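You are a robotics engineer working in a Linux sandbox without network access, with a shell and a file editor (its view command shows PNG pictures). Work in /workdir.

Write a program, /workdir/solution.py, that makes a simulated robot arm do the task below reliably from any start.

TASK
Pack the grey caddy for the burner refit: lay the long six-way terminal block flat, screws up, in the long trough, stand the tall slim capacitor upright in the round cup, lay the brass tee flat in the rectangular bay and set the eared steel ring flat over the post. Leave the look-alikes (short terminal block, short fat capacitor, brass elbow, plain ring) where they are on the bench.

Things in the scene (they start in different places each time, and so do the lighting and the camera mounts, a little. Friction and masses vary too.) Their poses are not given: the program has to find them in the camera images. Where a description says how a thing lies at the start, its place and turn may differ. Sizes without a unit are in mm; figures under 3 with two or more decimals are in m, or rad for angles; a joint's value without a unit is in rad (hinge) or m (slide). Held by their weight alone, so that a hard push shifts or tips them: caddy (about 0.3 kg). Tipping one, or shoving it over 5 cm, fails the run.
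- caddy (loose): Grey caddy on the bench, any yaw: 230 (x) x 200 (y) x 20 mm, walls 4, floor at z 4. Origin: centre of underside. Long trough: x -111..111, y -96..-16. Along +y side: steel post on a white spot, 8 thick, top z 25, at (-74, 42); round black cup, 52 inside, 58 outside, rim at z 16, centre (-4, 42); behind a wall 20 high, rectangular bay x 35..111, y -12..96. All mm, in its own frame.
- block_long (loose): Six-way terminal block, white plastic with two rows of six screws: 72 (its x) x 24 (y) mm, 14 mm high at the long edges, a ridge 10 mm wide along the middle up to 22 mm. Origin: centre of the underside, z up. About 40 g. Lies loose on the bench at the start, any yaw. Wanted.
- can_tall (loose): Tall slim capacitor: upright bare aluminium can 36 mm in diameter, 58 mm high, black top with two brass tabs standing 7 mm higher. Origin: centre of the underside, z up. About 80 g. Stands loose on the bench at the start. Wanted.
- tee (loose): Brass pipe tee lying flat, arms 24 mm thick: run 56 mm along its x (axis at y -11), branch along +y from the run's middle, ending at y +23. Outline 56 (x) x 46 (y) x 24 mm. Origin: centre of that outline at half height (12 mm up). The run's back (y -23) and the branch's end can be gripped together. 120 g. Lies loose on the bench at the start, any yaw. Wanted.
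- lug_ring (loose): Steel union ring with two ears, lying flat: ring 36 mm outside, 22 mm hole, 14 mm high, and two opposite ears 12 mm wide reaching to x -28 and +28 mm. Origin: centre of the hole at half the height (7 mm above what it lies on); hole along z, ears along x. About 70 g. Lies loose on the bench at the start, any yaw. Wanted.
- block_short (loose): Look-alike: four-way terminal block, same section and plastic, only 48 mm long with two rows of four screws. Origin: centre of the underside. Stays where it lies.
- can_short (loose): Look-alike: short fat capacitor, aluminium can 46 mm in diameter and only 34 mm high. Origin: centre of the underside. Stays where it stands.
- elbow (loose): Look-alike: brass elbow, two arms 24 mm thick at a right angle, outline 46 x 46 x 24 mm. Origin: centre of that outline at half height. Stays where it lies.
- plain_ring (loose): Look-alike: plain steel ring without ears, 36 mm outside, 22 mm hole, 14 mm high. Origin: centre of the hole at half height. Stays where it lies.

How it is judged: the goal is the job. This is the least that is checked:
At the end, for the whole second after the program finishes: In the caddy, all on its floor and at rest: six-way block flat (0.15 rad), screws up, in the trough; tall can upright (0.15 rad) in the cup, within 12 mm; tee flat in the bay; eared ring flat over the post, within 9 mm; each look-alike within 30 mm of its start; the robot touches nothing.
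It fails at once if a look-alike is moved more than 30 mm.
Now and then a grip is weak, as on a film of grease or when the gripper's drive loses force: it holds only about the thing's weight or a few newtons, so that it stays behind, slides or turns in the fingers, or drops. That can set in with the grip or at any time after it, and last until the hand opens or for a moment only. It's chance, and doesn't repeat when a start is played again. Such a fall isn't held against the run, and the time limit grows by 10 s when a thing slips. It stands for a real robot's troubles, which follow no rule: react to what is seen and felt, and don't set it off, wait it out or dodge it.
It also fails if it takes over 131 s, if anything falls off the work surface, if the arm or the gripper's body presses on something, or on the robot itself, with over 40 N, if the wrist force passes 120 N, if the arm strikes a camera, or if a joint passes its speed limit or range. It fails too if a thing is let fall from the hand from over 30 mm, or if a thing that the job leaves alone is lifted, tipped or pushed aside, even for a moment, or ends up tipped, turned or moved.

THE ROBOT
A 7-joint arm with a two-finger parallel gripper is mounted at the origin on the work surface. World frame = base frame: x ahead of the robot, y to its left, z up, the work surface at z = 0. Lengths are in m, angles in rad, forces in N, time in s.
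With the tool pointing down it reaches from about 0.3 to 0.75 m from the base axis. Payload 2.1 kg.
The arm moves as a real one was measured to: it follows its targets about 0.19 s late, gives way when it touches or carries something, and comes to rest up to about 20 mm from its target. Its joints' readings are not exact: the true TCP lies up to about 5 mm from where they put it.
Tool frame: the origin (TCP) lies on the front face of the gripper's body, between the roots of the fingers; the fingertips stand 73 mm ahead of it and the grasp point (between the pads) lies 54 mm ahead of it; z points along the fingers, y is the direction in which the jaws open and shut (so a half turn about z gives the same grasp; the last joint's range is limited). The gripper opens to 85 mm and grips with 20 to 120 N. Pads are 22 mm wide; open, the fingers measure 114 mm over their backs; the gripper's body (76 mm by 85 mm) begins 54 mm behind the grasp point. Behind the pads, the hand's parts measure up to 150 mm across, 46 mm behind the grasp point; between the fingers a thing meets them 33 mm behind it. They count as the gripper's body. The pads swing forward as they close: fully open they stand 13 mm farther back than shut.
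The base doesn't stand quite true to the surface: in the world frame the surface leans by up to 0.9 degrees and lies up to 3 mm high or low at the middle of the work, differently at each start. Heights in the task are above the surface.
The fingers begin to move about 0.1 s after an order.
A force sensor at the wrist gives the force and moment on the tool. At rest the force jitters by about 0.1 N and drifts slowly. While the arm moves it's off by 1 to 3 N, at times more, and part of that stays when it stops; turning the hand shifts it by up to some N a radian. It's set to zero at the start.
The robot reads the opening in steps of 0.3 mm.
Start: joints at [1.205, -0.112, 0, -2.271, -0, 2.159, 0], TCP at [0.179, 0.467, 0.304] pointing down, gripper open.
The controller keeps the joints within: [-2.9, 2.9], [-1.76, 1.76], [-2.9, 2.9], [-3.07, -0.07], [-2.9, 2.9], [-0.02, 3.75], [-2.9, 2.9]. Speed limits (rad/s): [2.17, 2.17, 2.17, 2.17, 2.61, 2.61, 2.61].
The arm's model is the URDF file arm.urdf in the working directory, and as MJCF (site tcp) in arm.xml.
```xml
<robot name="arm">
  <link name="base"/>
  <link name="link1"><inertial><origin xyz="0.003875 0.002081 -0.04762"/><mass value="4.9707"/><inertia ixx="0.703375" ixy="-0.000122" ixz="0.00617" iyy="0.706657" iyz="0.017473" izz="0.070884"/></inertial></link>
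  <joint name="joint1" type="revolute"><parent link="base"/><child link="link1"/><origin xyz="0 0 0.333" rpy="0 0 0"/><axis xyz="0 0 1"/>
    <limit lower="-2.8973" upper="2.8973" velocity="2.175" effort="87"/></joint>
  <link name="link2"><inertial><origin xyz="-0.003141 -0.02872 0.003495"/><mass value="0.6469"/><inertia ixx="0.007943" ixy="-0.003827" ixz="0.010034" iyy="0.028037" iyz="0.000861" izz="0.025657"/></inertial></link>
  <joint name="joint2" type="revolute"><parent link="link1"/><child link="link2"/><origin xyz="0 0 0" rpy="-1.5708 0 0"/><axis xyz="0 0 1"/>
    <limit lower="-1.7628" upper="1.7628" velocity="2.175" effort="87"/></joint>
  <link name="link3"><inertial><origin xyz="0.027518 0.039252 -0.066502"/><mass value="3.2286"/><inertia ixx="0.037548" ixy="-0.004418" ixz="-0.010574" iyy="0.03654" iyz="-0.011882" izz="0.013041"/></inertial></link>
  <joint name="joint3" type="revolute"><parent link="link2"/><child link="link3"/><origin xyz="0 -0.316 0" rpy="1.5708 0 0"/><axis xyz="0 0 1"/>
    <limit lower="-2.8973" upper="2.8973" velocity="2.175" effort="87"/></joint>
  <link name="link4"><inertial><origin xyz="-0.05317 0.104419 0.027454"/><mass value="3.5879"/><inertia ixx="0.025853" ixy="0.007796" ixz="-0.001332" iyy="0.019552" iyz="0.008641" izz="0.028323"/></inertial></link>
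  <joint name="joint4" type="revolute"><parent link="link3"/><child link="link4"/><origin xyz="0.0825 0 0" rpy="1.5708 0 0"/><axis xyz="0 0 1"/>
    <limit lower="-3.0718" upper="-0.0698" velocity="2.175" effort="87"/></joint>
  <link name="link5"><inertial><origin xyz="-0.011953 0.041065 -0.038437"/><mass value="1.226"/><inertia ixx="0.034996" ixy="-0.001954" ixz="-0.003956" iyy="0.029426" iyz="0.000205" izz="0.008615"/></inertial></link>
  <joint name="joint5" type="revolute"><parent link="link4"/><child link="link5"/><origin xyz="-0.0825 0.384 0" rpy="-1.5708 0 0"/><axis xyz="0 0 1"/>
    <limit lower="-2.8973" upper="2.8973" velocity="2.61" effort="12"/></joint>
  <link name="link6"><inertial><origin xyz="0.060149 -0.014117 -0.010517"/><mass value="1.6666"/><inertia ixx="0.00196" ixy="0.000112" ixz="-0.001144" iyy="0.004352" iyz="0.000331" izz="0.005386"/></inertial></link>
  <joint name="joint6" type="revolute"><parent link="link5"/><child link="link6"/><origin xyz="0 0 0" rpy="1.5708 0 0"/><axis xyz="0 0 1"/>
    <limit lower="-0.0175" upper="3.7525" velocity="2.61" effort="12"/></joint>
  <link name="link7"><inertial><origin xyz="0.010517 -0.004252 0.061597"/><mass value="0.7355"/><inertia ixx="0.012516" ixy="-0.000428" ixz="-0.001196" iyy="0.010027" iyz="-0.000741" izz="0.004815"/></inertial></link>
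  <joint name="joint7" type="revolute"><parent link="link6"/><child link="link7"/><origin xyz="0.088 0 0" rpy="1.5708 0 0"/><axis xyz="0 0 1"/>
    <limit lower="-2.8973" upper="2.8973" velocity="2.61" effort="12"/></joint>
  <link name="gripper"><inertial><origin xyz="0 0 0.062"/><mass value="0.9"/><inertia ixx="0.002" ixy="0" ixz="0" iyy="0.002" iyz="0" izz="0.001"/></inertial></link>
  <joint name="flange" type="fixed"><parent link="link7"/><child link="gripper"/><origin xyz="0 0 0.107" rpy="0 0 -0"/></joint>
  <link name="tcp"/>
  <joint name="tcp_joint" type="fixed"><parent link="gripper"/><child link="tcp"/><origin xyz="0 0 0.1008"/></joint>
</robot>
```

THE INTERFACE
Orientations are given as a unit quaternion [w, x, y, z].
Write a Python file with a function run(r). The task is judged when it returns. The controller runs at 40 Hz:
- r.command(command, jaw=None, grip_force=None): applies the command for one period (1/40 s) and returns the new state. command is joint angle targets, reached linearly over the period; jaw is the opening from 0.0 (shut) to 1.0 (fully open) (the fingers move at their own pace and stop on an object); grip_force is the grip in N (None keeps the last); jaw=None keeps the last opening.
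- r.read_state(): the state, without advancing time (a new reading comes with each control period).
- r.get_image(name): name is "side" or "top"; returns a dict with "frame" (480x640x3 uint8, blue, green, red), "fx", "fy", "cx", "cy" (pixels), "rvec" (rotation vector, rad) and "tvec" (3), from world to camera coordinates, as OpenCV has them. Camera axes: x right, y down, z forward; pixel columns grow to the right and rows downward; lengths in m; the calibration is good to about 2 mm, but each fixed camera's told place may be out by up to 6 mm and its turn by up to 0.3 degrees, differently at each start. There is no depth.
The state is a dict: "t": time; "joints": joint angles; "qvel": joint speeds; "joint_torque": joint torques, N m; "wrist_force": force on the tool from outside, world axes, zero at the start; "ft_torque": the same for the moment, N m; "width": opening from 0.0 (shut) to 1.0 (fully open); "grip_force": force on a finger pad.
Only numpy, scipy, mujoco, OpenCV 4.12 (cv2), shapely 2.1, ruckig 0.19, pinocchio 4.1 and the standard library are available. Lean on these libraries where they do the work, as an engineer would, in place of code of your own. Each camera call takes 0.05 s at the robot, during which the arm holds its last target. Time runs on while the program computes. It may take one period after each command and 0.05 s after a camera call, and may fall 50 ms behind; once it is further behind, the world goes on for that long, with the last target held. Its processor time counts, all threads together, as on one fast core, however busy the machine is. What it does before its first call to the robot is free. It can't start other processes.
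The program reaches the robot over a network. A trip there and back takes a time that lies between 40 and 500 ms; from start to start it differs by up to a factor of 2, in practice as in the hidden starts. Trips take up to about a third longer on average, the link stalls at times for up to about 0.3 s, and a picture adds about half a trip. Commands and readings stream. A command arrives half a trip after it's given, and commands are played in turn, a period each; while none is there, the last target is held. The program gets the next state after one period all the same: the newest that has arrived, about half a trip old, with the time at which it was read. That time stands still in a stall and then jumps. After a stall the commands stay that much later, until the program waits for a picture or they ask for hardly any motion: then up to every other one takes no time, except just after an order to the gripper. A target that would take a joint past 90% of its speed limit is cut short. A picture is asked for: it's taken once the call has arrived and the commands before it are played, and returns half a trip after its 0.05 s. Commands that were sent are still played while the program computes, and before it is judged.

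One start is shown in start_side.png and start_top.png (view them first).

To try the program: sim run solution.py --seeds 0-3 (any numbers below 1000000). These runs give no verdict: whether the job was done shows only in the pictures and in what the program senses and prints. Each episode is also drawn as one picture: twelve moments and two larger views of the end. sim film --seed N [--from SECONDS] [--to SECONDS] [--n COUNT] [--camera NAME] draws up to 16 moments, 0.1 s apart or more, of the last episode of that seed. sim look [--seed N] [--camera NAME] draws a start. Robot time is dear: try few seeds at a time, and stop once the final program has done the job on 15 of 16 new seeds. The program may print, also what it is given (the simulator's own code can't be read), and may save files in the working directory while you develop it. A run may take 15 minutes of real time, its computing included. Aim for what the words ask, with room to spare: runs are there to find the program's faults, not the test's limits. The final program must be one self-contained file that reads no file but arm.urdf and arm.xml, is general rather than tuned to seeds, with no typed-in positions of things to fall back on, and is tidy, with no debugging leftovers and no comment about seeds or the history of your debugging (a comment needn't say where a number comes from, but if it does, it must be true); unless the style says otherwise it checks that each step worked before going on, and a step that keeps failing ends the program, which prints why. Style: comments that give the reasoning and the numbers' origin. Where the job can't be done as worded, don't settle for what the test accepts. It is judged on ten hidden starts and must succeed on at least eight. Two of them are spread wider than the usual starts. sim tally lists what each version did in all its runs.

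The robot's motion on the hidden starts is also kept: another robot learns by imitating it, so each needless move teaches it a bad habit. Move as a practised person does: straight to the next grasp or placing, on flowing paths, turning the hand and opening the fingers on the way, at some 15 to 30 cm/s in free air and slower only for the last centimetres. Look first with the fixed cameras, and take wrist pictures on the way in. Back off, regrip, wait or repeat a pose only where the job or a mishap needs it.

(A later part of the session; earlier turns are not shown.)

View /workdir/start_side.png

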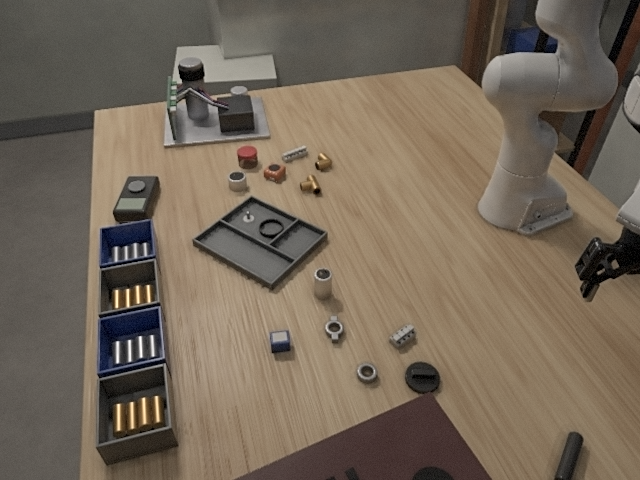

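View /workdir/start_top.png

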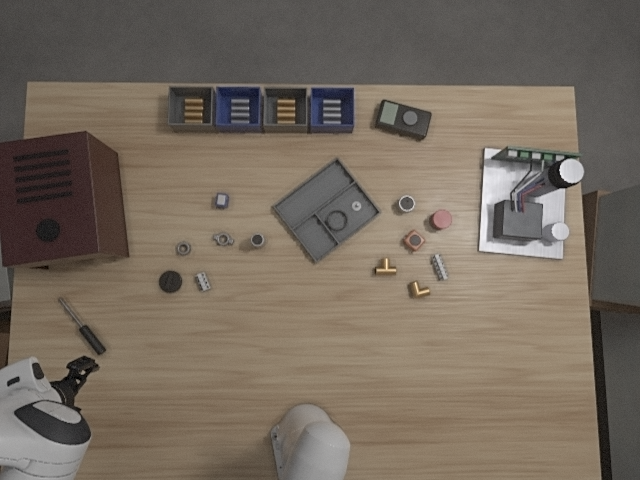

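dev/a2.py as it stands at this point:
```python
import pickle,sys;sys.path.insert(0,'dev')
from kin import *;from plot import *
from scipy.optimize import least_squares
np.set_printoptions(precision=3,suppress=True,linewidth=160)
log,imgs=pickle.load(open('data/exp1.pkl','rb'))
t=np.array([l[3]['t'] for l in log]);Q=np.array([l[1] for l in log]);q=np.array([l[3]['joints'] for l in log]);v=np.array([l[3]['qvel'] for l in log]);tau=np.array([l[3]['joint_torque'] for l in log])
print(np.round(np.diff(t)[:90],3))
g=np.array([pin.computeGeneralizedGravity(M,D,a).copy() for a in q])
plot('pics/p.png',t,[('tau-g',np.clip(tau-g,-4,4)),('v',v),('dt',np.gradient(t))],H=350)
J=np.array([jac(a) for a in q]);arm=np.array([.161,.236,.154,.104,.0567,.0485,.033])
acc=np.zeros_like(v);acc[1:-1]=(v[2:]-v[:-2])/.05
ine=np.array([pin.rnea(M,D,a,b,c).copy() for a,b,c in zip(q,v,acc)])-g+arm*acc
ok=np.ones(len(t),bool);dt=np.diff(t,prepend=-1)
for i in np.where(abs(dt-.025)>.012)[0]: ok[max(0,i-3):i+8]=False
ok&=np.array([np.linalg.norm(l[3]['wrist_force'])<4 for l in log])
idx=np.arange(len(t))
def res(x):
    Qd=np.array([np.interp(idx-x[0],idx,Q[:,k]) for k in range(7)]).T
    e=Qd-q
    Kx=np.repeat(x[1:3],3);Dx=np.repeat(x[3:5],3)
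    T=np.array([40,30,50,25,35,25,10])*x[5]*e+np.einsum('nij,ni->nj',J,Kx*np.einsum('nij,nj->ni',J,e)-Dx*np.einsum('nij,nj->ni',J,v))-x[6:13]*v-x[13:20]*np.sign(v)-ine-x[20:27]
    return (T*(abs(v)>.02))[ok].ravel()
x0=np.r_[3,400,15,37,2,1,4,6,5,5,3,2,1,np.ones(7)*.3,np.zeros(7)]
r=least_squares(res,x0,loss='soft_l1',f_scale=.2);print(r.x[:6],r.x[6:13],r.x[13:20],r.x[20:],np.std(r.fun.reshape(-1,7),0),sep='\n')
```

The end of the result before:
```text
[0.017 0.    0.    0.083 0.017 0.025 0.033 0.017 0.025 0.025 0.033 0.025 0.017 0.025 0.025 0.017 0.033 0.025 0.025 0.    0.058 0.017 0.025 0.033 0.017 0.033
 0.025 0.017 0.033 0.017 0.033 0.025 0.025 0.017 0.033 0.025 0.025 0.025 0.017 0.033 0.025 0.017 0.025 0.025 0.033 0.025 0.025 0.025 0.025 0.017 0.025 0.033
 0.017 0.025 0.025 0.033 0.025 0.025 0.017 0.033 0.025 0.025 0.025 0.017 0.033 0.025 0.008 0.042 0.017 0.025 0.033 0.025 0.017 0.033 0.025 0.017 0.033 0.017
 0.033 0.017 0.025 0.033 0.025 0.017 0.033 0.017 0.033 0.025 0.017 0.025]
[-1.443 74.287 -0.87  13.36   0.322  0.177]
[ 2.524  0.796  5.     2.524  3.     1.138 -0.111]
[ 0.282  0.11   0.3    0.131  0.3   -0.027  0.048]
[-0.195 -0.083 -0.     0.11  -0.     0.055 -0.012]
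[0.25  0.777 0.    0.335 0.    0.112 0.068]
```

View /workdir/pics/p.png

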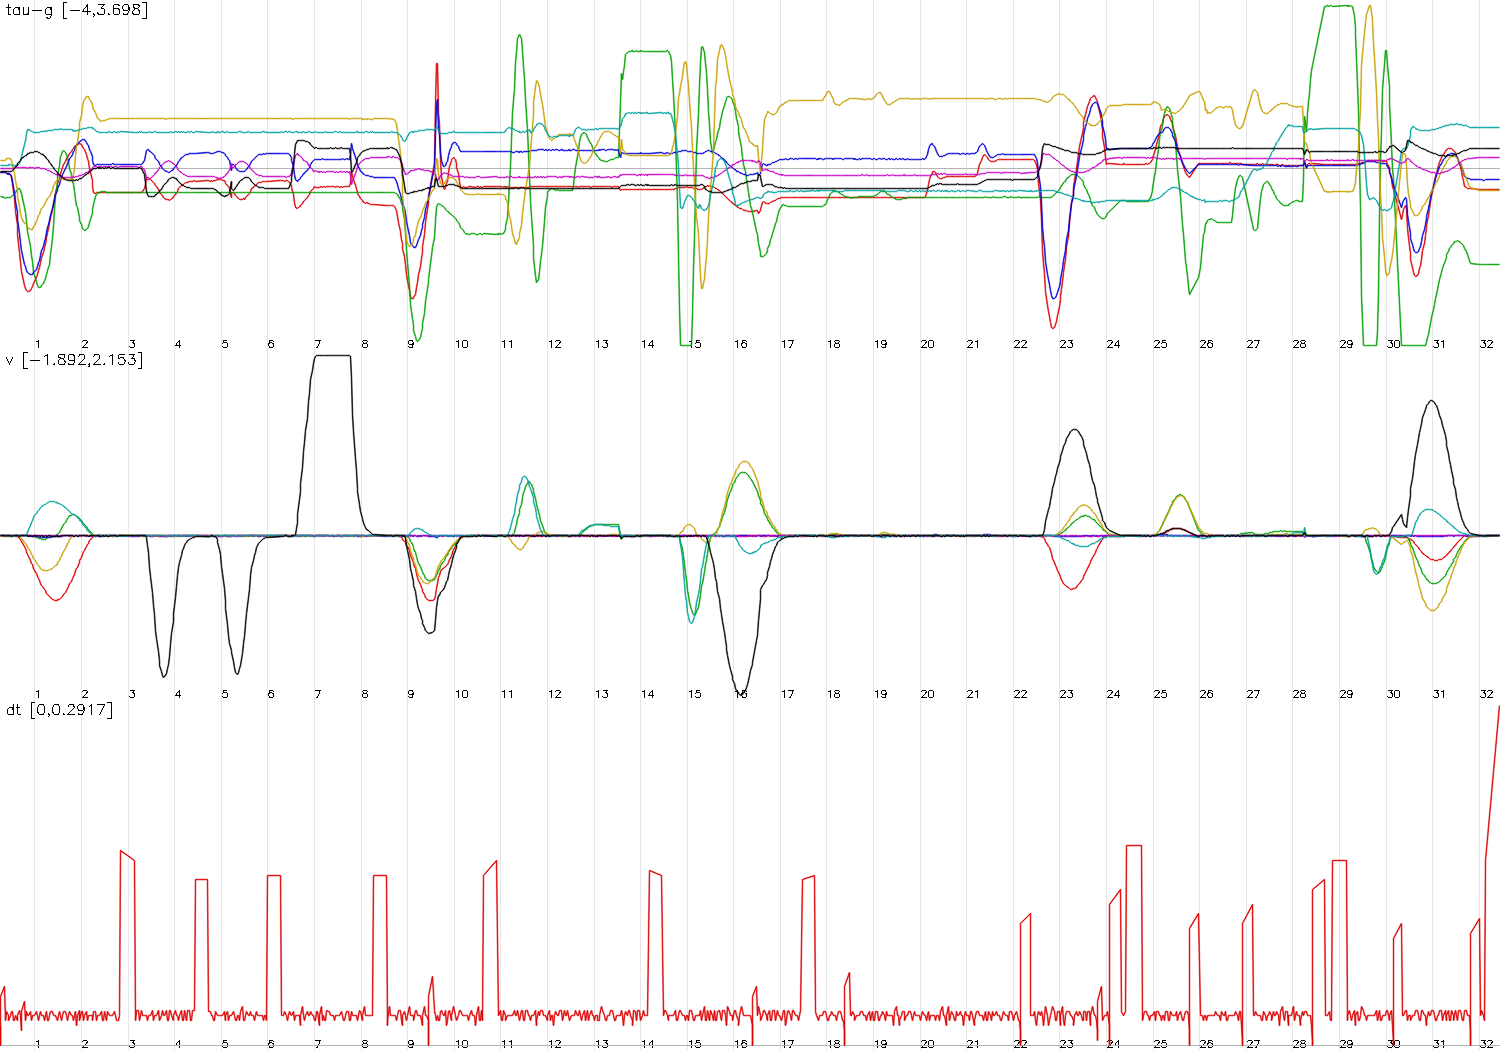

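```bash
cd /workdir; cat >> dev/a2.py <<'E'
print('----')
ok=(t<22)
for i in np.where(abs(dt-.025)>.02)[0]: ok[max(0,i-3):i+5]=False
ok&=(abs(v[:,6])<1.7)&~((t>6.4)&(t<8.2))&~((t>9.3)&(t<10.2))&~((t>16.2)&(t<17))
def res(x):
    Qd=np.array([np.interp(idx-x[0],idx,Q[:,k]) for k in range(7)]).T
    e=Qd-q
    Kx=np.repeat(x[1:3],3);Dx=np.repeat(x[3:5],3)
    T=x[5:12]*e+np.einsum('nij,ni->nj',J,Kx*np.einsum('nij,nj->ni',J,e)-Dx*np.einsum('nij,nj->ni',J,v))-x[12:19]*v+x[19:26]-(tau-g)
    return T[ok].ravel()
x0=np.r_[3,400,15,37,2,40,30,50,25,35,25,10,4,6,5,5,3,2,1,np.zeros(7)]
r=least_squares(res,x0,loss='soft_l1',f_scale=.1);print(r.x[:5],r.x[5:12],r.x[12:19],r.x[19:],np.std(r.fun.reshape(-1,7),0),sep='\n')
fr=tau-g-ine
for k in range(7):
    m=(abs(v[:,k])>.02)&np.array([np.linalg.norm(l[3]['wrist_force'])<4 for l in log])
    if m.sum()>10:
        A=np.c_[np.sign(v[m,k]),v[m,k],np.ones(m.sum())];c=np.linalg.lstsq(A,fr[m,k],rcond=None)[0];print(k,c,np.std(A@c-fr[m,k]))
plot('pics/p.png',t,[('fr',np.clip(fr,-2.5,2.5)),('v',v)],H=450)
E
python dev/a2.py | sed -n '/----/,$p'
```

```text
----
[  5.123 285.531   7.595  32.666   1.082]
[  35.891   40.173   51.001   30.673 -212.665   25.667   12.162]
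[ 5.649  7.316  0.546  5.624 -5.807  2.618  1.234]
[-0.165 -0.063 -0.134 -0.026 -0.064 -0.023 -0.132]
[0.274 0.166 0.191 0.328 0.082 0.098 0.077]
0 [ 0.646 -0.083 -0.227] 0.394616673718586
1 [ 1.093 -0.008 -1.382] 0.8153028857656063
3 [ 0.968 -0.17   0.386] 0.31150775163851135
5 [0.775 0.098 0.107] 0.05789019270557756
6 [ 0.446 -0.029  0.002] 0.038803756800639494
```

```bash
cd /workdir; cat > dev/a3.py <<'E'
import pickle,cv2,numpy as np
o=[]
for s in (0,1,10,14,18,21):
    f=pickle.load(open(f'data/s{s}.pkl','rb'))['top0']['frame'][130:340,120:500]
    l=np.log(cv2.GaussianBlur(f.astype(np.float32),(0,0),.6)+8)
    w=l[...,2]-l[...,0];y=l[...,1]-(l[...,0]+l[...,2])/2
    med=np.median(w);print(med,np.median(y))
    a=np.clip(w/med*100+20,0,255).astype(np.uint8);b=np.clip((y-np.median(y))*600+128,0,255).astype(np.uint8)
    o.append(np.hstack([f,cv2.cvtColor(a,8),cv2.cvtColor(b,8)]))
cv2.imwrite('pics/p.png',cv2.resize(np.vstack(o),None,fx=1.4,fy=1.4))
o=[]
for s in (1,10,18):
    f=pickle.load(open(f'data/s{s}.pkl','rb'))['top0']['frame'][170:310,140:480]
    o.append(cv2.resize(f,None,fx=4,fy=4,interpolation=cv2.INTER_CUBIC))
cv2.imwrite('pics/z0.png',np.vstack(o))
E
python dev/a3.py
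```

View /workdir/pics/p.png

View /workdir/pics/z0.png

```text
0.3018601 -0.0037083626
0.30246258 0.023592472
0.3119774 0.011485577
0.26711297 0.014527082
0.2736268 0.034760475
0.28265667 0.0041356087
```

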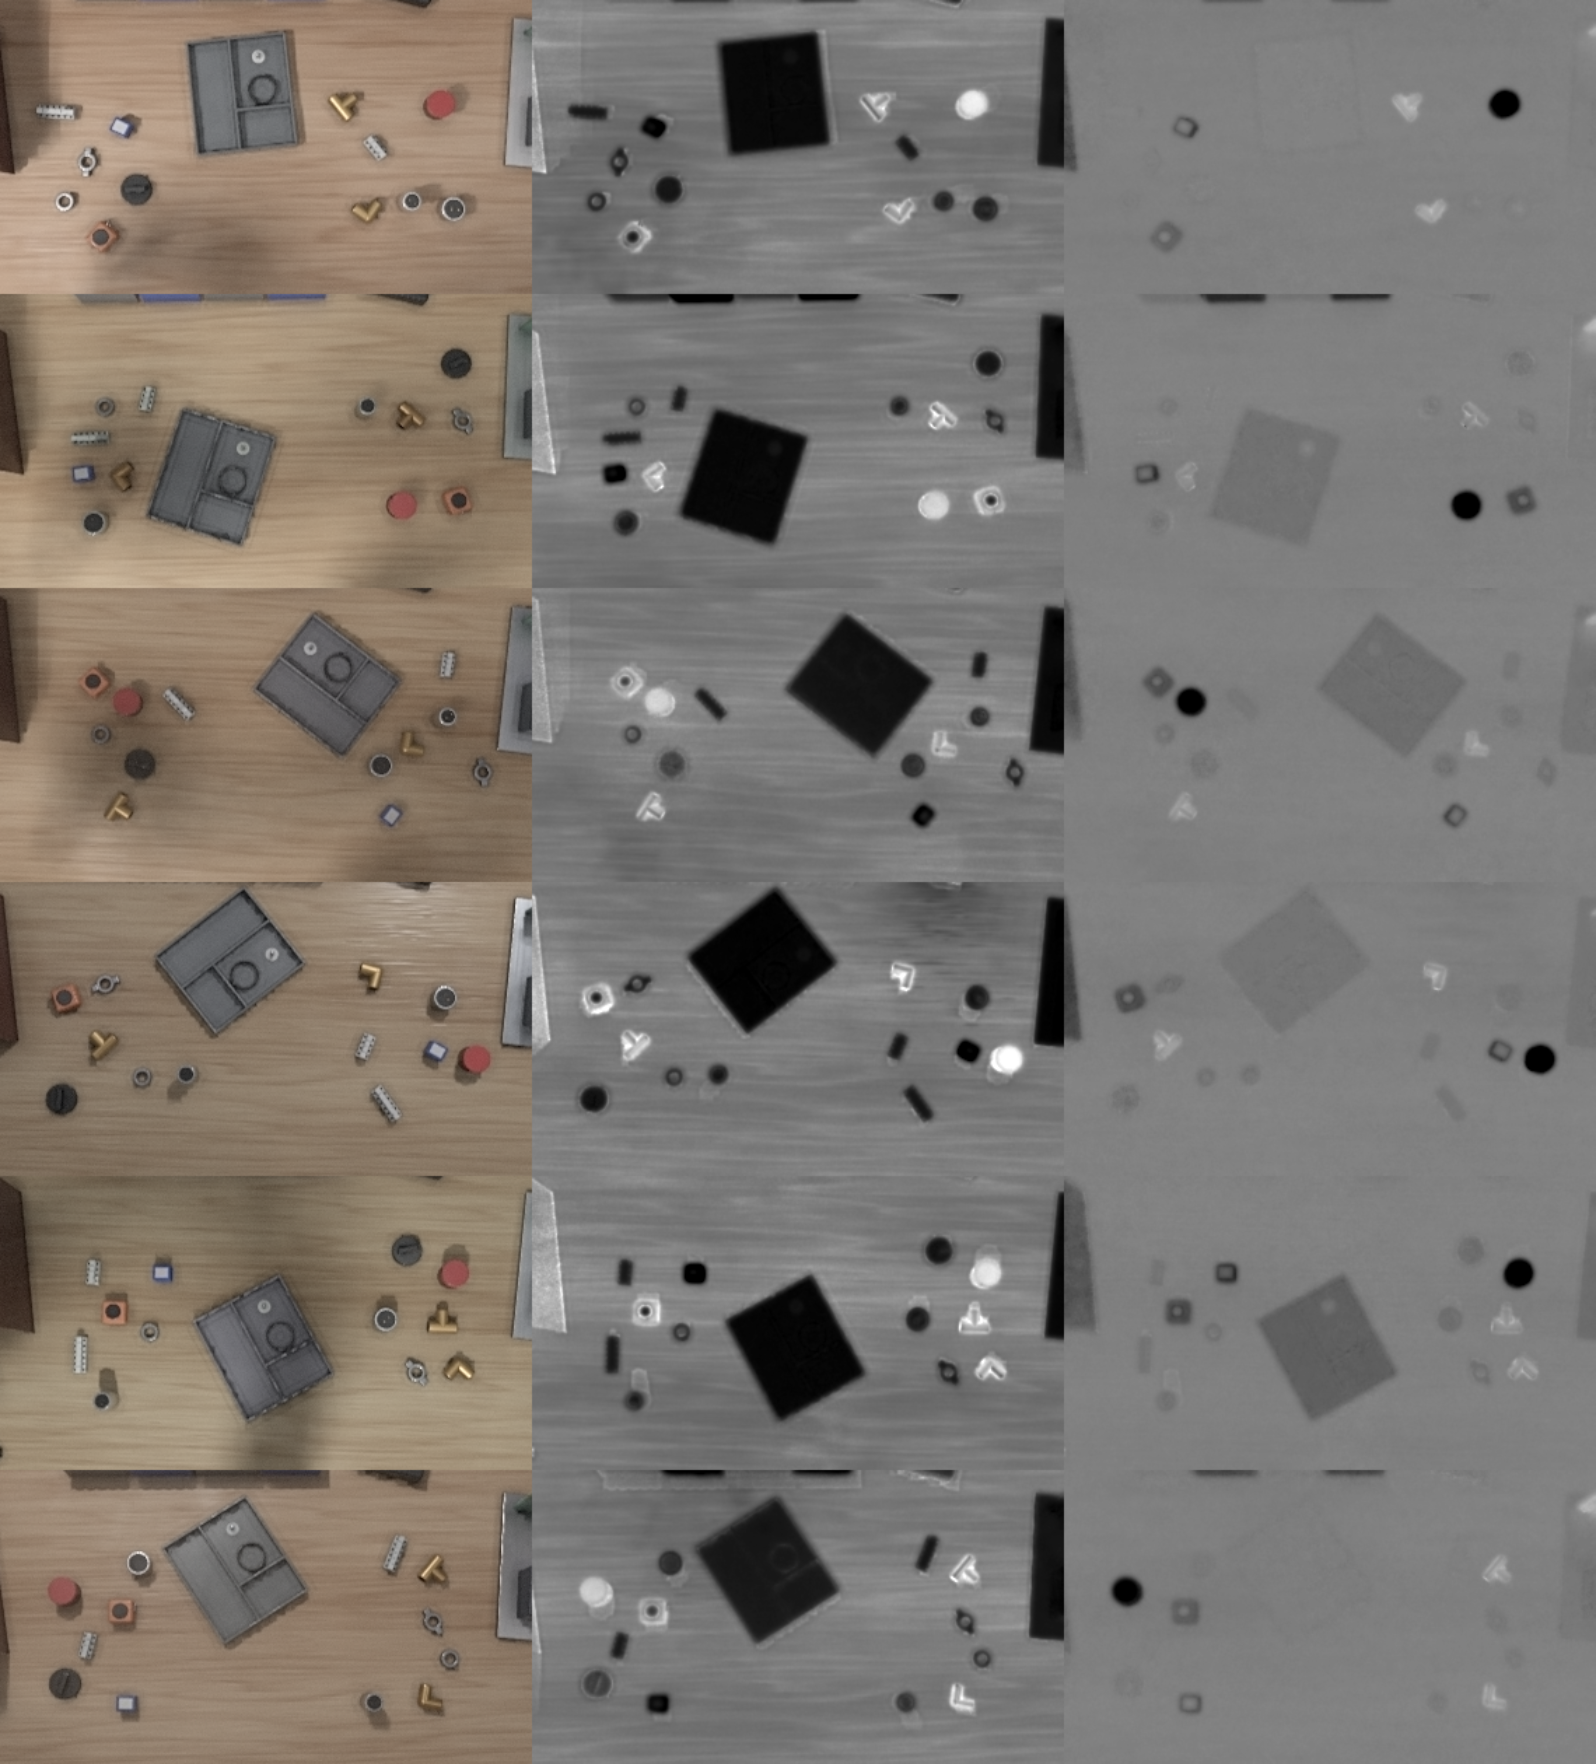

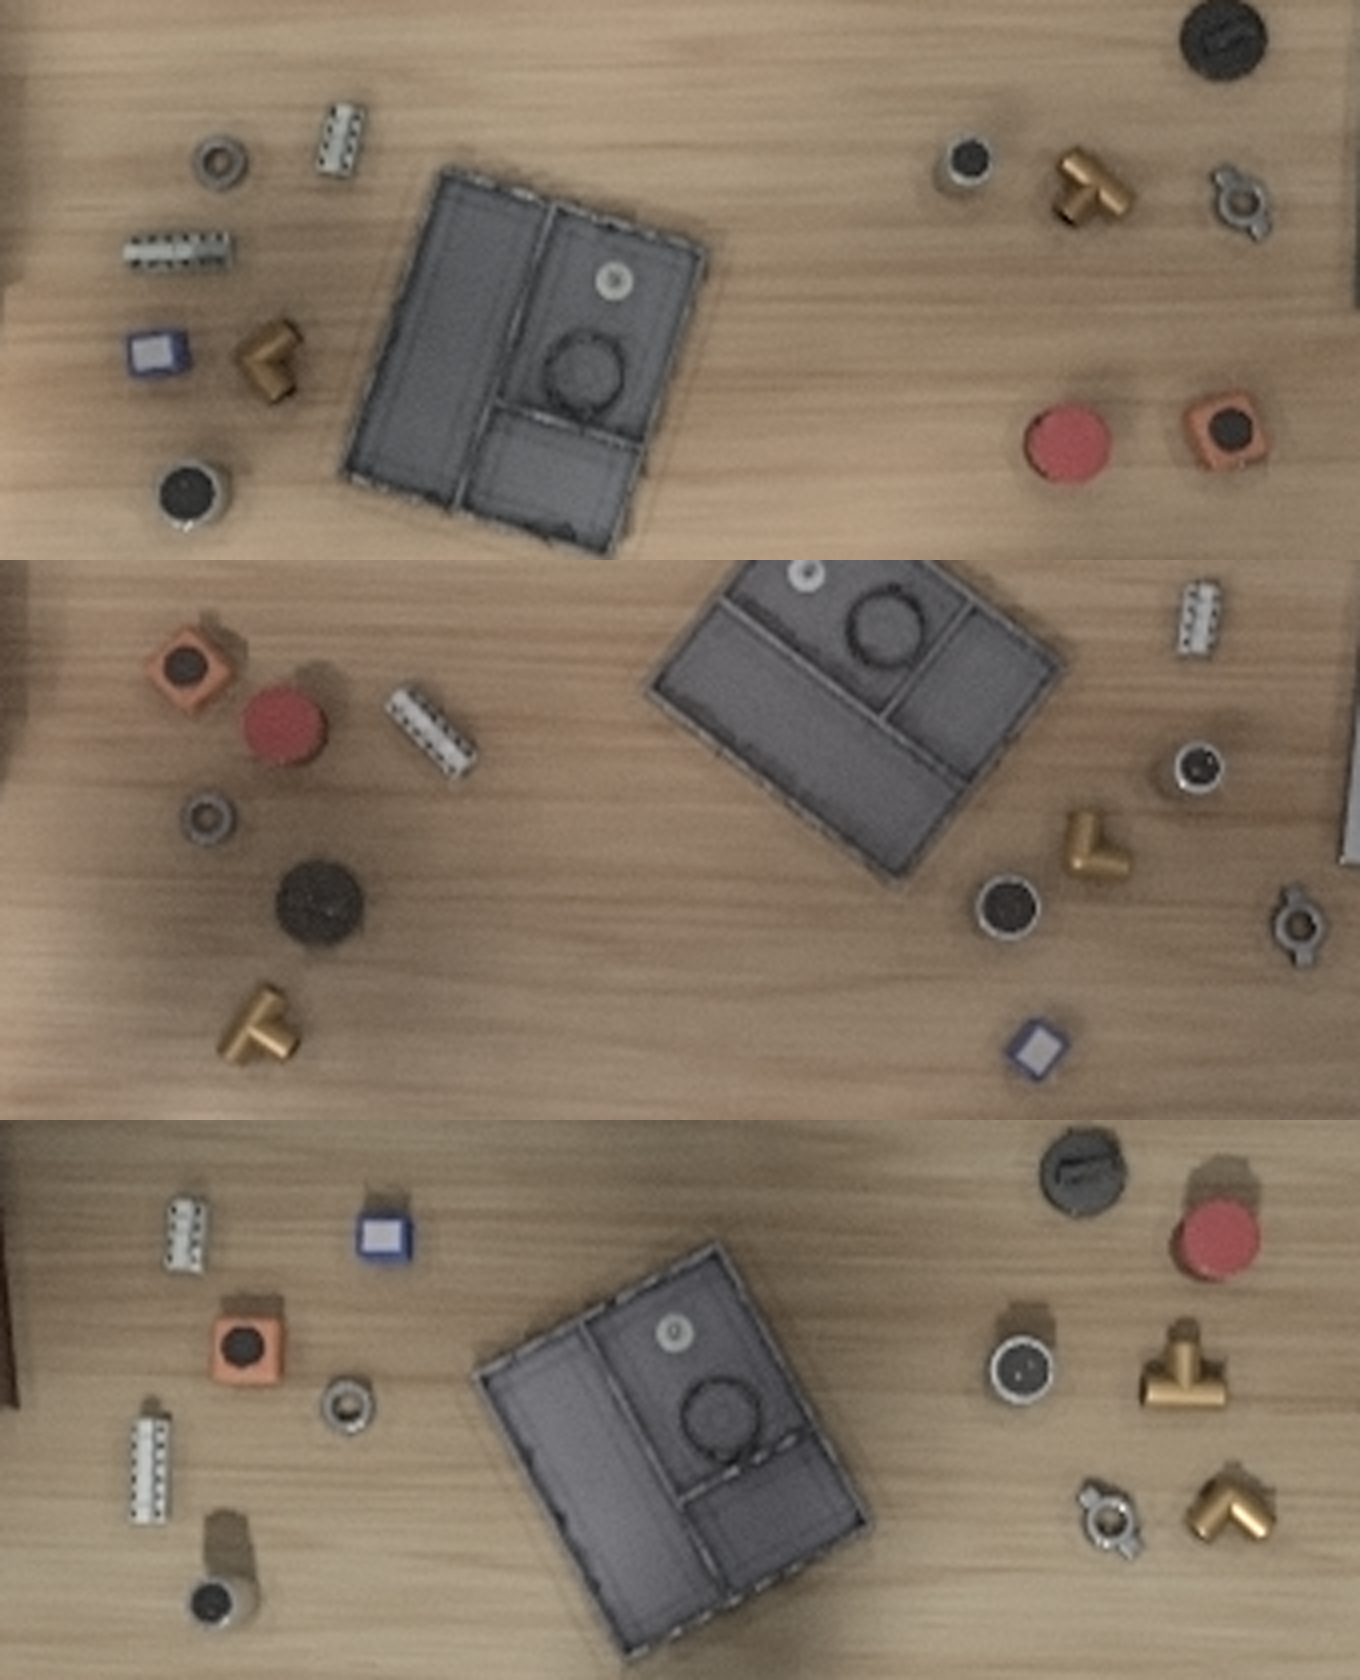

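```bash
cd /workdir; cat > dev/vis.py <<'E'
import cv2
import numpy as np
from scipy.optimize import linear_sum_assignment
MM = 1e-3
cv2.setNumThreads(1)

def rot_z(angle):
    c, s = np.cos(angle), np.sin(angle)
    return np.array([[c, -s, 0], [s, c, 0], [0, 0, 1]])

def box(x0, x1, y0, y1, z0, z1):
    return np.array([(x, y, z) for x in (x0, x1) for y in (y0, y1) for z in (z0, z1)]) * MM

def rod(a, b, radius, n=16):
    """Cylinder from a to b (mm)."""
    a, b = np.array(a, float), np.array(b, float)
    _, u, v = np.linalg.svd([b - a])[2]
    t = np.linspace(0, 2 * np.pi, n, endpoint=False)
    rim = radius * (np.outer(np.cos(t), u) + np.outer(np.sin(t), v))
    return np.vstack([a + rim, b + rim]) * MM

def disc(x, y, z, radius, n=16):
    return rod((x, y, z - 1), (x, y, z), radius, n)[n:]

# (mean, spread) of log brightness, warmth, yellowness
PAINT = {
 'white': ((.2, .05, 0), (.2, .05, .02)),
 'screw': ((-.6, .05, 0), (.4, .1, .03)),
 'steel': ((0, .05, 0), (.5, .05, .02)),
 'mirror': ((-.2, .25, 0), (.4, .15, .02)),
 'hole': ((-.4, .35, 0), (.4, .15, .02)),
 'black': ((-.8, 0, 0), (.3, .05, .02)),
 'brass': ((-.1, .65, .06), (.3, .1, .03)),
 'grey': ((-.2, 0, 0), (.3, .05, .02)),
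 'wall': ((-.5, 0, 0), (.3, .05, .02)),
}

class Shape:
    def __init__(self, pieces, mark, turn):
        self.paints = list(dict.fromkeys(paint for paint, _ in pieces))
        self.points = np.vstack([p for _, p in pieces])
        ends = np.cumsum([len(p) for _, p in pieces])
        self.pieces = [(self.paints.index(paint), slice(end - len(p), end)) for (paint, p), end in zip(pieces, ends)]
        self.mark = mark * MM
        self.turn = turn
        self.radius = np.hypot(*self.points[:, :2].T).max()
        self.height = self.points[:, 2].max()

def block(ways):
    h = 6 * ways
    screws = [('screw', disc(x, y, 15, 3, 8)) for x in np.arange(6 - h, h, 12) for y in (-8.5, 8.5)]
    return Shape([('white', box(-h, h, -12, 12, 0, 14)), *screws, ('white', box(-h, h, -5, 5, 14, 22))], 14, np.pi)

def can(radius, height):
    return Shape([('mirror', rod((0, 0, 0), (0, 0, height), radius)), ('steel', disc(0, 0, height, radius)),
                  ('black', disc(0, 0, height, radius - 3.5))], height, 0)

def ring(ears):
    sides = [('mirror', rod((0, 0, 0), (0, 0, 14), 18))] + ears * [('mirror', box(-28, 28, -6, 6, 0, 14))]
    tops = [('steel', disc(0, 0, 14, 18))] + ears * [('steel', box(-28, 28, -6, 6, 14, 14))]
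    return Shape(sides + tops + [('hole', disc(0, 0, 14, 11))], 12, np.pi * ears)

WALLS = [(-115, 115, -100, -96), (-115, 115, 96, 100), (-115, -111, -100, 100), (111, 115, -100, 100),
         (-111, 111, -16, -12), (31, 35, -12, 96)]
def caddy():
    t = np.linspace(0, 2 * np.pi, 17)
    cup = [np.array([(-4 + r * np.cos(a), 42 + r * np.sin(a), z) for a in ab for r in (26, 29) for z in (4, 16)]) * MM
           for ab in zip(t, t[1:])]
    return Shape([('grey', box(-115, 115, -100, 100, 0, 4)), ('white', disc(-74, 42, 4, 14)),
                  ('wall', rod((-74, 42, 4), (-74, 42, 25), 4, 8)), *[('black', p) for p in cup],
                  *[('wall', box(*w, 2, 20)) for w in WALLS], *[('grey', box(*w, 20, 20)) for w in WALLS]], 10, 2 * np.pi)

SHAPES = {
 'block_long': block(6), 'block_short': block(4), 'can_tall': can(18, 58), 'can_short': can(23, 34),
 'lug_ring': ring(True), 'plain_ring': ring(False),
 'tee': Shape([('brass', rod((-28, -11, 12), (28, -11, 12), 12)), ('brass', rod((0, -11, 12), (0, 23, 12), 12))], 12, 2 * np.pi),
 'elbow': Shape([('brass', rod((-17, -11, 12), (23, -11, 12), 12)), ('brass', rod((-11, -17, 12), (-11, 23, 12), 12))], 12, 2 * np.pi),
}
CADDY = caddy()

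class Camera:
    def __init__(self, shot, error=np.zeros(6)):
        told = cv2.Rodrigues(np.asarray(shot['rvec'], float))[0]
        self.centre = -told.T @ shot['tvec'] + error[:3]
        self.R = told @ cv2.Rodrigues(error[3:])[0]
        self.f = np.array([shot['fx'], shot['fy']])
        self.c = np.array([shot['cx'], shot['cy']])

    def project(self, points):
        p = (points - self.centre) @ self.R.T
        return p[..., :2] / p[..., 2:] * self.f + self.c

    def on_plane(self, pixel, plane):
        ray = np.append((pixel - self.c) / self.f, 1) @ self.R
        normal = np.array([-plane[1], -plane[2], 1])
        return self.centre + ray * (plane[0] - normal @ self.centre) / (normal @ ray)

BLUR = (.6, 1.3)
NOISE = np.array([.25, .06, .02], np.float32)

def blur(image, sigma):
    return cv2.GaussianBlur(image, (0, 0), sigma).reshape(image.shape)

def features(frame):
    f = frame.astype(np.float32)
    luma = cv2.cvtColor(f, cv2.COLOR_BGR2GRAY) + 10
    soft = blur(luma, 1.2)
    b, g, r = cv2.split(f)
    return cv2.merge([np.log(luma), (r - b) / soft, (g - (r + b) / 2) / soft])

def fill_in(image, known):
    """Smooth the known pixels and spread them over the others."""
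    size = image.shape[1::-1]
    stack = cv2.resize(np.dstack([image * known[..., None], known.astype(np.float32)]), None, fx=.25, fy=.25, interpolation=cv2.INTER_AREA)
    stack = blur(stack, 1.2) + .02 * blur(stack, 6) + 1e-6 * stack.mean((0, 1))
    return cv2.resize(stack[..., :-1] / stack[..., -1:], size)

def bare_bench(feat):
    wood = np.median(feat[140:340, 170:470].reshape(-1, 3)[::7], 0)
    bench = wood
    for tolerance in (.13, .08):
        odd = (np.abs(feat - bench)[..., 1:] > (tolerance, .03)).any(2).astype(np.uint8)
        bench = fill_in(feat, cv2.dilate(odd, np.ones((7, 7))) == 0)
    return bench

def coverage(shape, pixels, corner, size, fine=4):
    """How much of each pixel of a window each paint covers."""
    canvas = np.zeros((size[1] * fine, size[0] * fine, len(shape.paints)), np.uint8)
    p = np.rint(((pixels - corner + .5) * fine - .5) * 16).astype(np.int32)
    ink = (np.eye(len(shape.paints)) * 255).tolist()
    for paint, part in shape.pieces:
        cv2.fillConvexPoly(canvas, cv2.convexHull(p[part]), ink[paint], cv2.LINE_8, 4)
    return cv2.resize(canvas, tuple(size), interpolation=cv2.INTER_AREA).reshape(size[1], size[0], -1).astype(np.float32) / 255

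def softened(cover):
    sharp, soft = (blur(cover, s).reshape(-1, cover.shape[2]) for s in BLUR)
    return np.stack([sharp, soft, soft])

STIFF = 12
def paint_prior(shape, light):
    mean, spread = (np.array([PAINT[p][i] for p in shape.paints]).T for i in (0, 1))
    mean[0] += light
    return mean / NOISE[:, None], STIFF * (NOISE[:, None] / spread) ** 2

class View:
    def __init__(self, shot, camera, plane):
        self.camera, self.plane = camera, plane
        self.feat = features(shot['frame'])
        self.back = bare_bench(self.feat)
        self.seen = np.ones(self.feat.shape[:2], np.float32)

    def pixels(self, shape, pose):
        p = shape.points @ rot_z(pose[2]).T + (*pose[:2], 0)
        p[:, 2] += self.plane[0] + p[:, :2] @ self.plane[1:]
        return self.camera.project(p)

    def fit(self, shape, pose, steps=5, margin=7):
        pose = np.array(pose, float)
        px = self.pixels(shape, pose)
        lo = np.maximum(px.min(0).astype(int) - margin, 0)
        hi = np.minimum(px.max(0).astype(int) + margin + 1, self.seen.shape[::-1])
        if (hi - lo).min() < 8: return pose, 0, None
        window = np.s_[lo[1]:hi[1], lo[0]:hi[0]]
        feat, back = ((a[window] / NOISE).reshape(-1, 3).T for a in (self.feat, self.back))
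        seen = self.seen[window].ravel()
        mean, stiff = paint_prior(shape, np.median(back[0]) * NOISE[0])
        draw = lambda p: softened(coverage(shape, self.pixels(shape, p), lo, hi - lo))
        deltas = np.diag([1.2 * MM, 1.2 * MM, 1.5 * MM / shape.radius])[:3 if shape.turn else 2]
        weight = np.tile(seen, (3, 1))
        for step in range(steps + 1):
            A = draw(pose)
            rest = feat - (1 - A.sum(2)) * back
            At = (A * weight[..., None]).transpose(0, 2, 1)
            colour = np.linalg.solve(At @ A + stiff[..., None] * np.eye(A.shape[2]), At @ rest[..., None] + (stiff * mean)[..., None])
            miss = rest - (A @ colour)[..., 0]
            if step == steps: break
            contrast = colour.transpose(0, 2, 1) - back[..., None]
            J = np.stack([((draw(pose + d) - draw(pose - d)) * contrast).sum(2).ravel() / 2 for d in deltas], 1)
            weight = seen / (1 + (miss / 2.5) ** 2)
            Jt = J.T * weight.ravel()
            move = np.linalg.solve(Jt @ J + 1e-3 * np.eye(len(deltas)), Jt @ miss.ravel())
            pose += np.clip(1.3 * move, -3, 3) @ deltas
            if np.abs(move).max() < .1: break
        near = cv2.dilate((A[0].sum(1) > .5).astype(np.uint8).reshape((hi - lo)[::-1]), cv2.getStructuringElement(cv2.MORPH_ELLIPSE, (9, 9))).ravel() * seen
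        left = (miss ** 2 @ near).sum() + (stiff * (colour[..., 0] - mean) ** 2).sum()
        col = colour[..., 0] * NOISE[:, None]; col[0] -= np.median(back[0]) * NOISE[0]
        return pose, 1 - left / (((feat - back) ** 2 @ near).sum() + 1e-9), col

    def search(self, shape, where, count=3, half=17):
        """Rough poses of the best matches among the pixels `where`."""
        change = (self.feat - self.back) / NOISE * self.seen[..., None]
        v, u = where
        n = 2 * half + 1
        patches = np.lib.stride_tricks.sliding_window_view(change, (n, n), (0, 1))[v - half, u - half].reshape(len(u), 3, -1).transpose(1, 0, 2)
        back = (self.back[v, u] / NOISE).T
        mean, stiff = paint_prior(shape, 0)
        prior = mean[:, None] - back[..., None] * np.array([0, 1, 1])[:, None, None]
        below = self.camera.centre * (1, 1, 0)
        corner = self.camera.project(below + (0, 0, shape.mark)) - half
        yaws = np.arange(0, shape.turn or .1, np.pi / 12)
        gains = []
        for yaw in yaws:
            A = softened(coverage(shape, self.pixels(shape, (*below[:2], yaw)), corner, (n, n), 2))
            b = patches @ A + stiff[:, None] * prior
            H = np.linalg.inv(A.transpose(0, 2, 1) @ A + stiff[..., None] * np.eye(A.shape[2]))
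            gains.append(((b @ H) * b - stiff[:, None] * prior ** 2).sum((0, 2)))
        gains = np.array(gains)
        round_window = (np.hypot(*np.mgrid[-half:half + 1, -half:half + 1]) < shape.radius / 2.7e-3 + 3).ravel().astype(np.float32)
        score = gains.max(0) / ((patches ** 2 @ round_window).sum(0) + 200)
        found = []
        for _ in range(count):
            i = score.argmax()
            p = self.camera.on_plane(np.array([u[i], v[i]]), self.plane + (shape.mark, 0, 0))
            found.append((p[0], p[1], yaws[gains[:, i].argmax()]))
            score[np.hypot(u - u[i], v - v[i]) < 12] = -np.inf
        return found
E
cat > dev/t1.py <<'E'
import sys,pickle,time;sys.path.insert(0,'dev')
from vis import *
np.set_printoptions(precision=2,suppress=True,linewidth=170)
def outline(im,view,shape,pose,k,col,org):
    px=view.pixels(shape,pose)
    for _,part in shape.pieces:
        cv2.polylines(im,[cv2.convexHull((((px[part]-org+.5)*k-.5)*16).astype(np.int32))],True,col,1,16,4)
cols={};ims=[];res={}
for s in range(24):
    d=pickle.load(open(f'data/s{s}.pkl','rb'));t0=time.time()
    V=View(d['top0'],Camera(d['top0']),np.zeros(3))
    ch=V.feat-V.back
    odd=((np.abs(ch[...,1])>.12)).astype(np.uint8)
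    n,lab,st,cen=cv2.connectedComponentsWithStats(odd)
    small=np.zeros_like(odd);best=None
    for i in range(1,n):
        p=V.camera.on_plane(cen[i],np.array([.01,0,0]))
        if not(.2<p[0]<.8 and abs(p[1])<.52):continue
        if 4500<st[i,4]<8000:
            (c,wh,a)=cv2.minAreaRect(cv2.findNonZero((lab==i).astype(np.uint8)));b=cv2.boxPoints((c,wh,a))
            w=np.array([V.camera.on_plane(x,np.array([.01,0,0])) for x in b]);e=w[1]-w[0] if np.linalg.norm(w[1]-w[0])>np.linalg.norm(w[2]-w[1]) else w[2]-w[1]
            f=[V.fit(CADDY,(*w.mean(0)[:2],np.arctan2(e[1],e[0])+k*np.pi),0) for k in(0,1)];qq=[x[1] for x in f]
            best=V.fit(CADDY,max(f,key=lambda x:x[1])[0])
        elif 30<st[i,4]<1500: small[lab==i]=1
    t1=time.time()
    small=cv2.morphologyEx(small,cv2.MORPH_CLOSE,np.ones((7,7)));small[np.indices(small.shape).sum(0)%2==1]=0
    where=np.nonzero(small);out={'caddy':best};line=''
    for k,sh in SHAPES.items():
        f=sorted([V.fit(sh,p,3) for p in V.search(sh,where)],key=lambda x:-x[1]);out[k]=f[0]
        line+=f' {k[:7]} {f[0][1]:.2f}/{f[1][1]:.2f}'
    print(s,f'{t1-t0:.2f} {time.time()-t1:.2f}',len(where[0]),np.array(qq),line)
    im=cv2.resize(d['top0']['frame'][130:340,130:490],None,fx=2,fy=2,interpolation=cv2.INTER_CUBIC)
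    for j,(k,f) in enumerate(out.items()):
        sh=SHAPES.get(k,CADDY);cols.setdefault(k,[]).append(f[2]);outline(im,V,sh,f[0],2,(0,255,0) if j%2 else (0,0,255),np.array([130,130]))
    ims.append(im);res[s]=out
for k,c in cols.items():
    for i,p in enumerate(SHAPES.get(k,CADDY).paints):print(k,p,np.median(c,0)[:,i],np.std(c,0)[:,i])
cv2.imwrite('pics/p.png',np.vstack([np.hstack(ims[i*2:i*2+2]) for i in range(3)]))
pickle.dump(res,open('data/res.pkl','wb'))
E
export OPENBLAS_NUM_THREADS=1; python dev/t1.py
```

View /workdir/pics/p.png

```text
0 0.37 2.68 1273 [0.98 0.97]  block_l 0.89/0.71 block_s 0.90/0.82 can_tal 0.92/0.84 can_sho 0.92/0.85 lug_rin 0.82/0.78 plain_r 0.89/0.81 tee 0.84/0.73 elbow 0.81/0.76
1 0.30 2.80 1277 [0.98 0.98]  block_l 0.92/0.69 block_s 0.91/0.76 can_tal 0.93/0.91 can_sho 0.96/0.87 lug_rin 0.91/0.86 plain_r 0.90/0.88 tee 0.83/0.73 elbow 0.80/0.70
2 0.21 2.25 1248 [0.97 0.96]  block_l 0.93/0.69 block_s 0.89/0.79 can_tal 0.91/0.90 can_sho 0.95/0.84 lug_rin 0.85/0.83 plain_r 0.88/0.87 tee 0.83/0.72 elbow 0.79/0.70
3 0.26 2.16 1197 [0.96 0.97]  block_l 0.92/0.68 block_s 0.87/0.77 can_tal 0.93/0.84 can_sho 0.91/0.86 lug_rin 0.83/0.80 plain_r 0.87/0.84 tee 0.83/0.72 elbow 0.79/0.69
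4 0.37 3.45 1318 [0.98 0.98]  block_l 0.92/0.69 block_s 0.89/0.77 can_tal 0.92/0.87 can_sho 0.93/0.86 lug_rin 0.82/0.81 plain_r 0.87/0.84 tee 0.84/0.73 elbow 0.80/0.68
5 0.35 2.85 1360 [0.97 0.96]  block_l 0.91/0.73 block_s 0.91/0.81 can_tal 0.94/0.87 can_sho 0.92/0.86 lug_rin 0.86/0.80 plain_r 0.88/0.84 tee 0.85/0.71 elbow 0.82/0.66
6 0.45 2.18 1112 [0.98 0.97]  block_l 0.92/0.73 block_s 0.94/0.80 can_tal 0.89/0.86 can_sho 0.93/0.83 lug_rin 0.89/0.84 plain_r 0.89/0.81 tee 0.84/0.71 elbow 0.81/0.64
7 0.26 3.85 1312 [0.96 0.96]  block_l 0.94/0.71 block_s 0.94/0.82 can_tal 0.92/0.87 can_sho 0.94/0.86 lug_rin 0.84/0.83 plain_r 0.87/0.85 tee 0.83/0.73 elbow 0.80/0.70
8 0.23 2.44 1296 [0.96 0.96]  block_l 0.84/0.68 block_s 0.90/0.72 can_tal 0.91/0.89 can_sho 0.93/0.84 lug_rin 0.83/0.81 plain_r 0.87/0.85 tee 0.84/0.71 elbow 0.81/0.70
9 0.21 2.38 1238 [0.97 0.98]  block_l 0.93/0.75 block_s 0.94/0.79 can_tal 0.93/0.89 can_sho 0.93/0.85 lug_rin 0.86/0.84 plain_r 0.91/0.85 tee 0.83/0.67 elbow 0.80/0.70
10 0.30 1.84 1138 [0.98 0.98]  block_l 0.94/0.74 block_s 0.94/0.79 can_tal 0.91/0.87 can_sho 0.94/0.88 lug_rin 0.92/0.86 plain_r 0.91/0.82 tee 0.84/0.75 elbow 0.81/0.69
11 0.20 1.93 1206 [0.98 0.97]  block_l 0.94/0.70 block_s 0.91/0.80 can_tal 0.93/0.90 can_sho 0.95/0.86 lug_rin 0.89/0.85 plain_r 0.89/0.87 tee 0.84/0.77 elbow 0.82/0.72
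12 0.43 2.74 1205 [0.96 0.96]  block_l 0.89/0.59 block_s 0.85/0.82 can_tal 0.91/0.84 can_sho 0.92/0.87 lug_rin 0.86/0.85 plain_r 0.91/0.86 tee 0.73/0.64 elbow 0.69/0.69
13 0.27 3.31 1227 [0.98 0.97]  block_l 0.94/0.75 block_s 0.93/0.79 can_tal 0.91/0.78 can_sho 0.90/0.87 lug_rin 0.83/0.83 plain_r 0.89/0.77 tee 0.84/0.70 elbow 0.81/0.73
14 0.31 3.12 1414 [0.96 0.97]  block_l 0.86/0.72 block_s 0.91/0.73 can_tal 0.94/0.79 can_sho 0.90/0.85 lug_rin 0.86/0.80 plain_r 0.89/0.76 tee 0.84/0.74 elbow 0.81/0.70
15 0.23 2.20 1019 [0.97 0.97]  block_l 0.91/0.75 block_s 0.94/0.82 can_tal 0.87/0.82 can_sho 0.89/0.86 lug_rin 0.83/0.83 plain_r 0.89/0.79 tee 0.68/0.67 elbow 0.69/0.63
16 0.32 2.47 1312 [0.97 0.96]  block_l 0.85/0.73 block_s 0.93/0.75 can_tal 0.94/0.89 can_sho 0.93/0.86 lug_rin 0.86/0.83 plain_r 0.89/0.85 tee 0.82/0.73 elbow 0.78/0.70
17 0.25 2.85 1232 [0.98 0.97]  block_l 0.91/0.66 block_s 0.83/0.78 can_tal 0.87/0.87 can_sho 0.93/0.86 lug_rin 0.87/0.82 plain_r 0.85/0.80 tee 0.83/0.67 elbow 0.80/0.70
18 0.21 2.86 1372 [0.98 0.97]  block_l 0.93/0.77 block_s 0.95/0.79 can_tal 0.92/0.85 can_sho 0.93/0.86 lug_rin 0.85/0.82 plain_r 0.88/0.78 tee 0.83/0.72 elbow 0.80/0.72
19 0.24 2.64 1242 [0.97 0.97]  block_l 0.86/0.70 block_s 0.90/0.74 can_tal 0.86/0.84 can_sho 0.90/0.81 lug_rin 0.81/0.79 plain_r 0.86/0.81 tee 0.83/0.75 elbow 0.81/0.71
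20 0.30 2.32 1181 [0.97 0.97]  block_l 0.90/0.76 block_s 0.95/0.77 can_tal 0.92/0.89 can_sho 0.94/0.87 lug_rin 0.85/0.84 plain_r 0.88/0.85 tee 0.84/0.74 elbow 0.81/0.70
21 0.17 2.38 1161 [0.97 0.96]  block_l 0.90/0.72 block_s 0.93/0.78 can_tal 0.92/0.83 can_sho 0.87/0.84 lug_rin 0.89/0.84 plain_r 0.87/0.78 tee 0.82/0.71 elbow 0.80/0.79
22 0.28 2.77 1374 [0.96 0.97]  block_l 0.80/0.68 block_s 0.90/0.75 can_tal 0.89/0.87 can_sho 0.93/0.84 lug_rin 0.89/0.81 plain_r 0.88/0.82 tee 0.83/0.74 elbow 0.81/0.70
23 0.43 3.50 1452 [0.97 0.96]  block_l 0.93/0.71 block_s 0.92/0.79 can_tal 0.90/0.82 can_sho 0.91/0.86 lug_rin 0.90/0.83 plain_r 0.89/0.87 tee 0.81/0.72 elbow 0.78/0.69
caddy grey [-0.3  -0.03 -0.01] [0.06 0.02 0.01]
caddy white [0.23 0.01 0.  ] [0.04 0.01 0.01]
caddy wall [-0.71  0.07 -0.01] [0.27 0.03 0.01]
caddy black [-0.97 -0.02 -0.  ] [0.09 0.02 0.01]
block_long white [ 0.14  0.03 -0.  ] [0.06 0.01 0.01]
block_long screw [-0.62  0.06 -0.  ] [0.1  0.02 0.01]
block_short white [ 0.14  0.03 -0.  ] [0.06 0.01 0.01]
block_short screw [-0.57  0.06 -0.  ] [0.09 0.01 0.01]
can_tall mirror [-0.23  0.25  0.  ] [0.09 0.07 0.02]
can_tall steel [ 0.27  0.04 -0.  ] [0.36 0.02 0.01]
can_tall black [-0.76  0.04 -0.  ] [0.22 0.03 0.01]
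can_short mirror [-0.31  0.24  0.  ] [0.14 0.03 0.01]
can_short steel [ 0.29  0.04 -0.  ] [0.16 0.02 0.01]
can_short black [-0.69  0.03 -0.  ] [0.16 0.03 0.  ]
lug_ring mirror [-0.2   0.23 -0.  ] [0.18 0.04 0.  ]
lug_ring steel [-0.07  0.04 -0.01] [0.19 0.03 0.01]
lug_ring hole [-0.66  0.07 -0.  ] [0.34 0.08 0.01]
plain_ring mirror [-0.13  0.15  0.  ] [0.12 0.04 0.  ]
plain_ring steel [-0.12  0.03 -0.  ] [0.26 0.02 0.01]
plain_ring hole [-0.83  0.08 -0.  ] [0.16 0.04 0.  ]
tee brass [-0.3   0.63 -0.29] [0.1  0.18 0.09]
elbow brass [-0.29  0.65 -0.3 ] [0.1 0.2 0.1]
```

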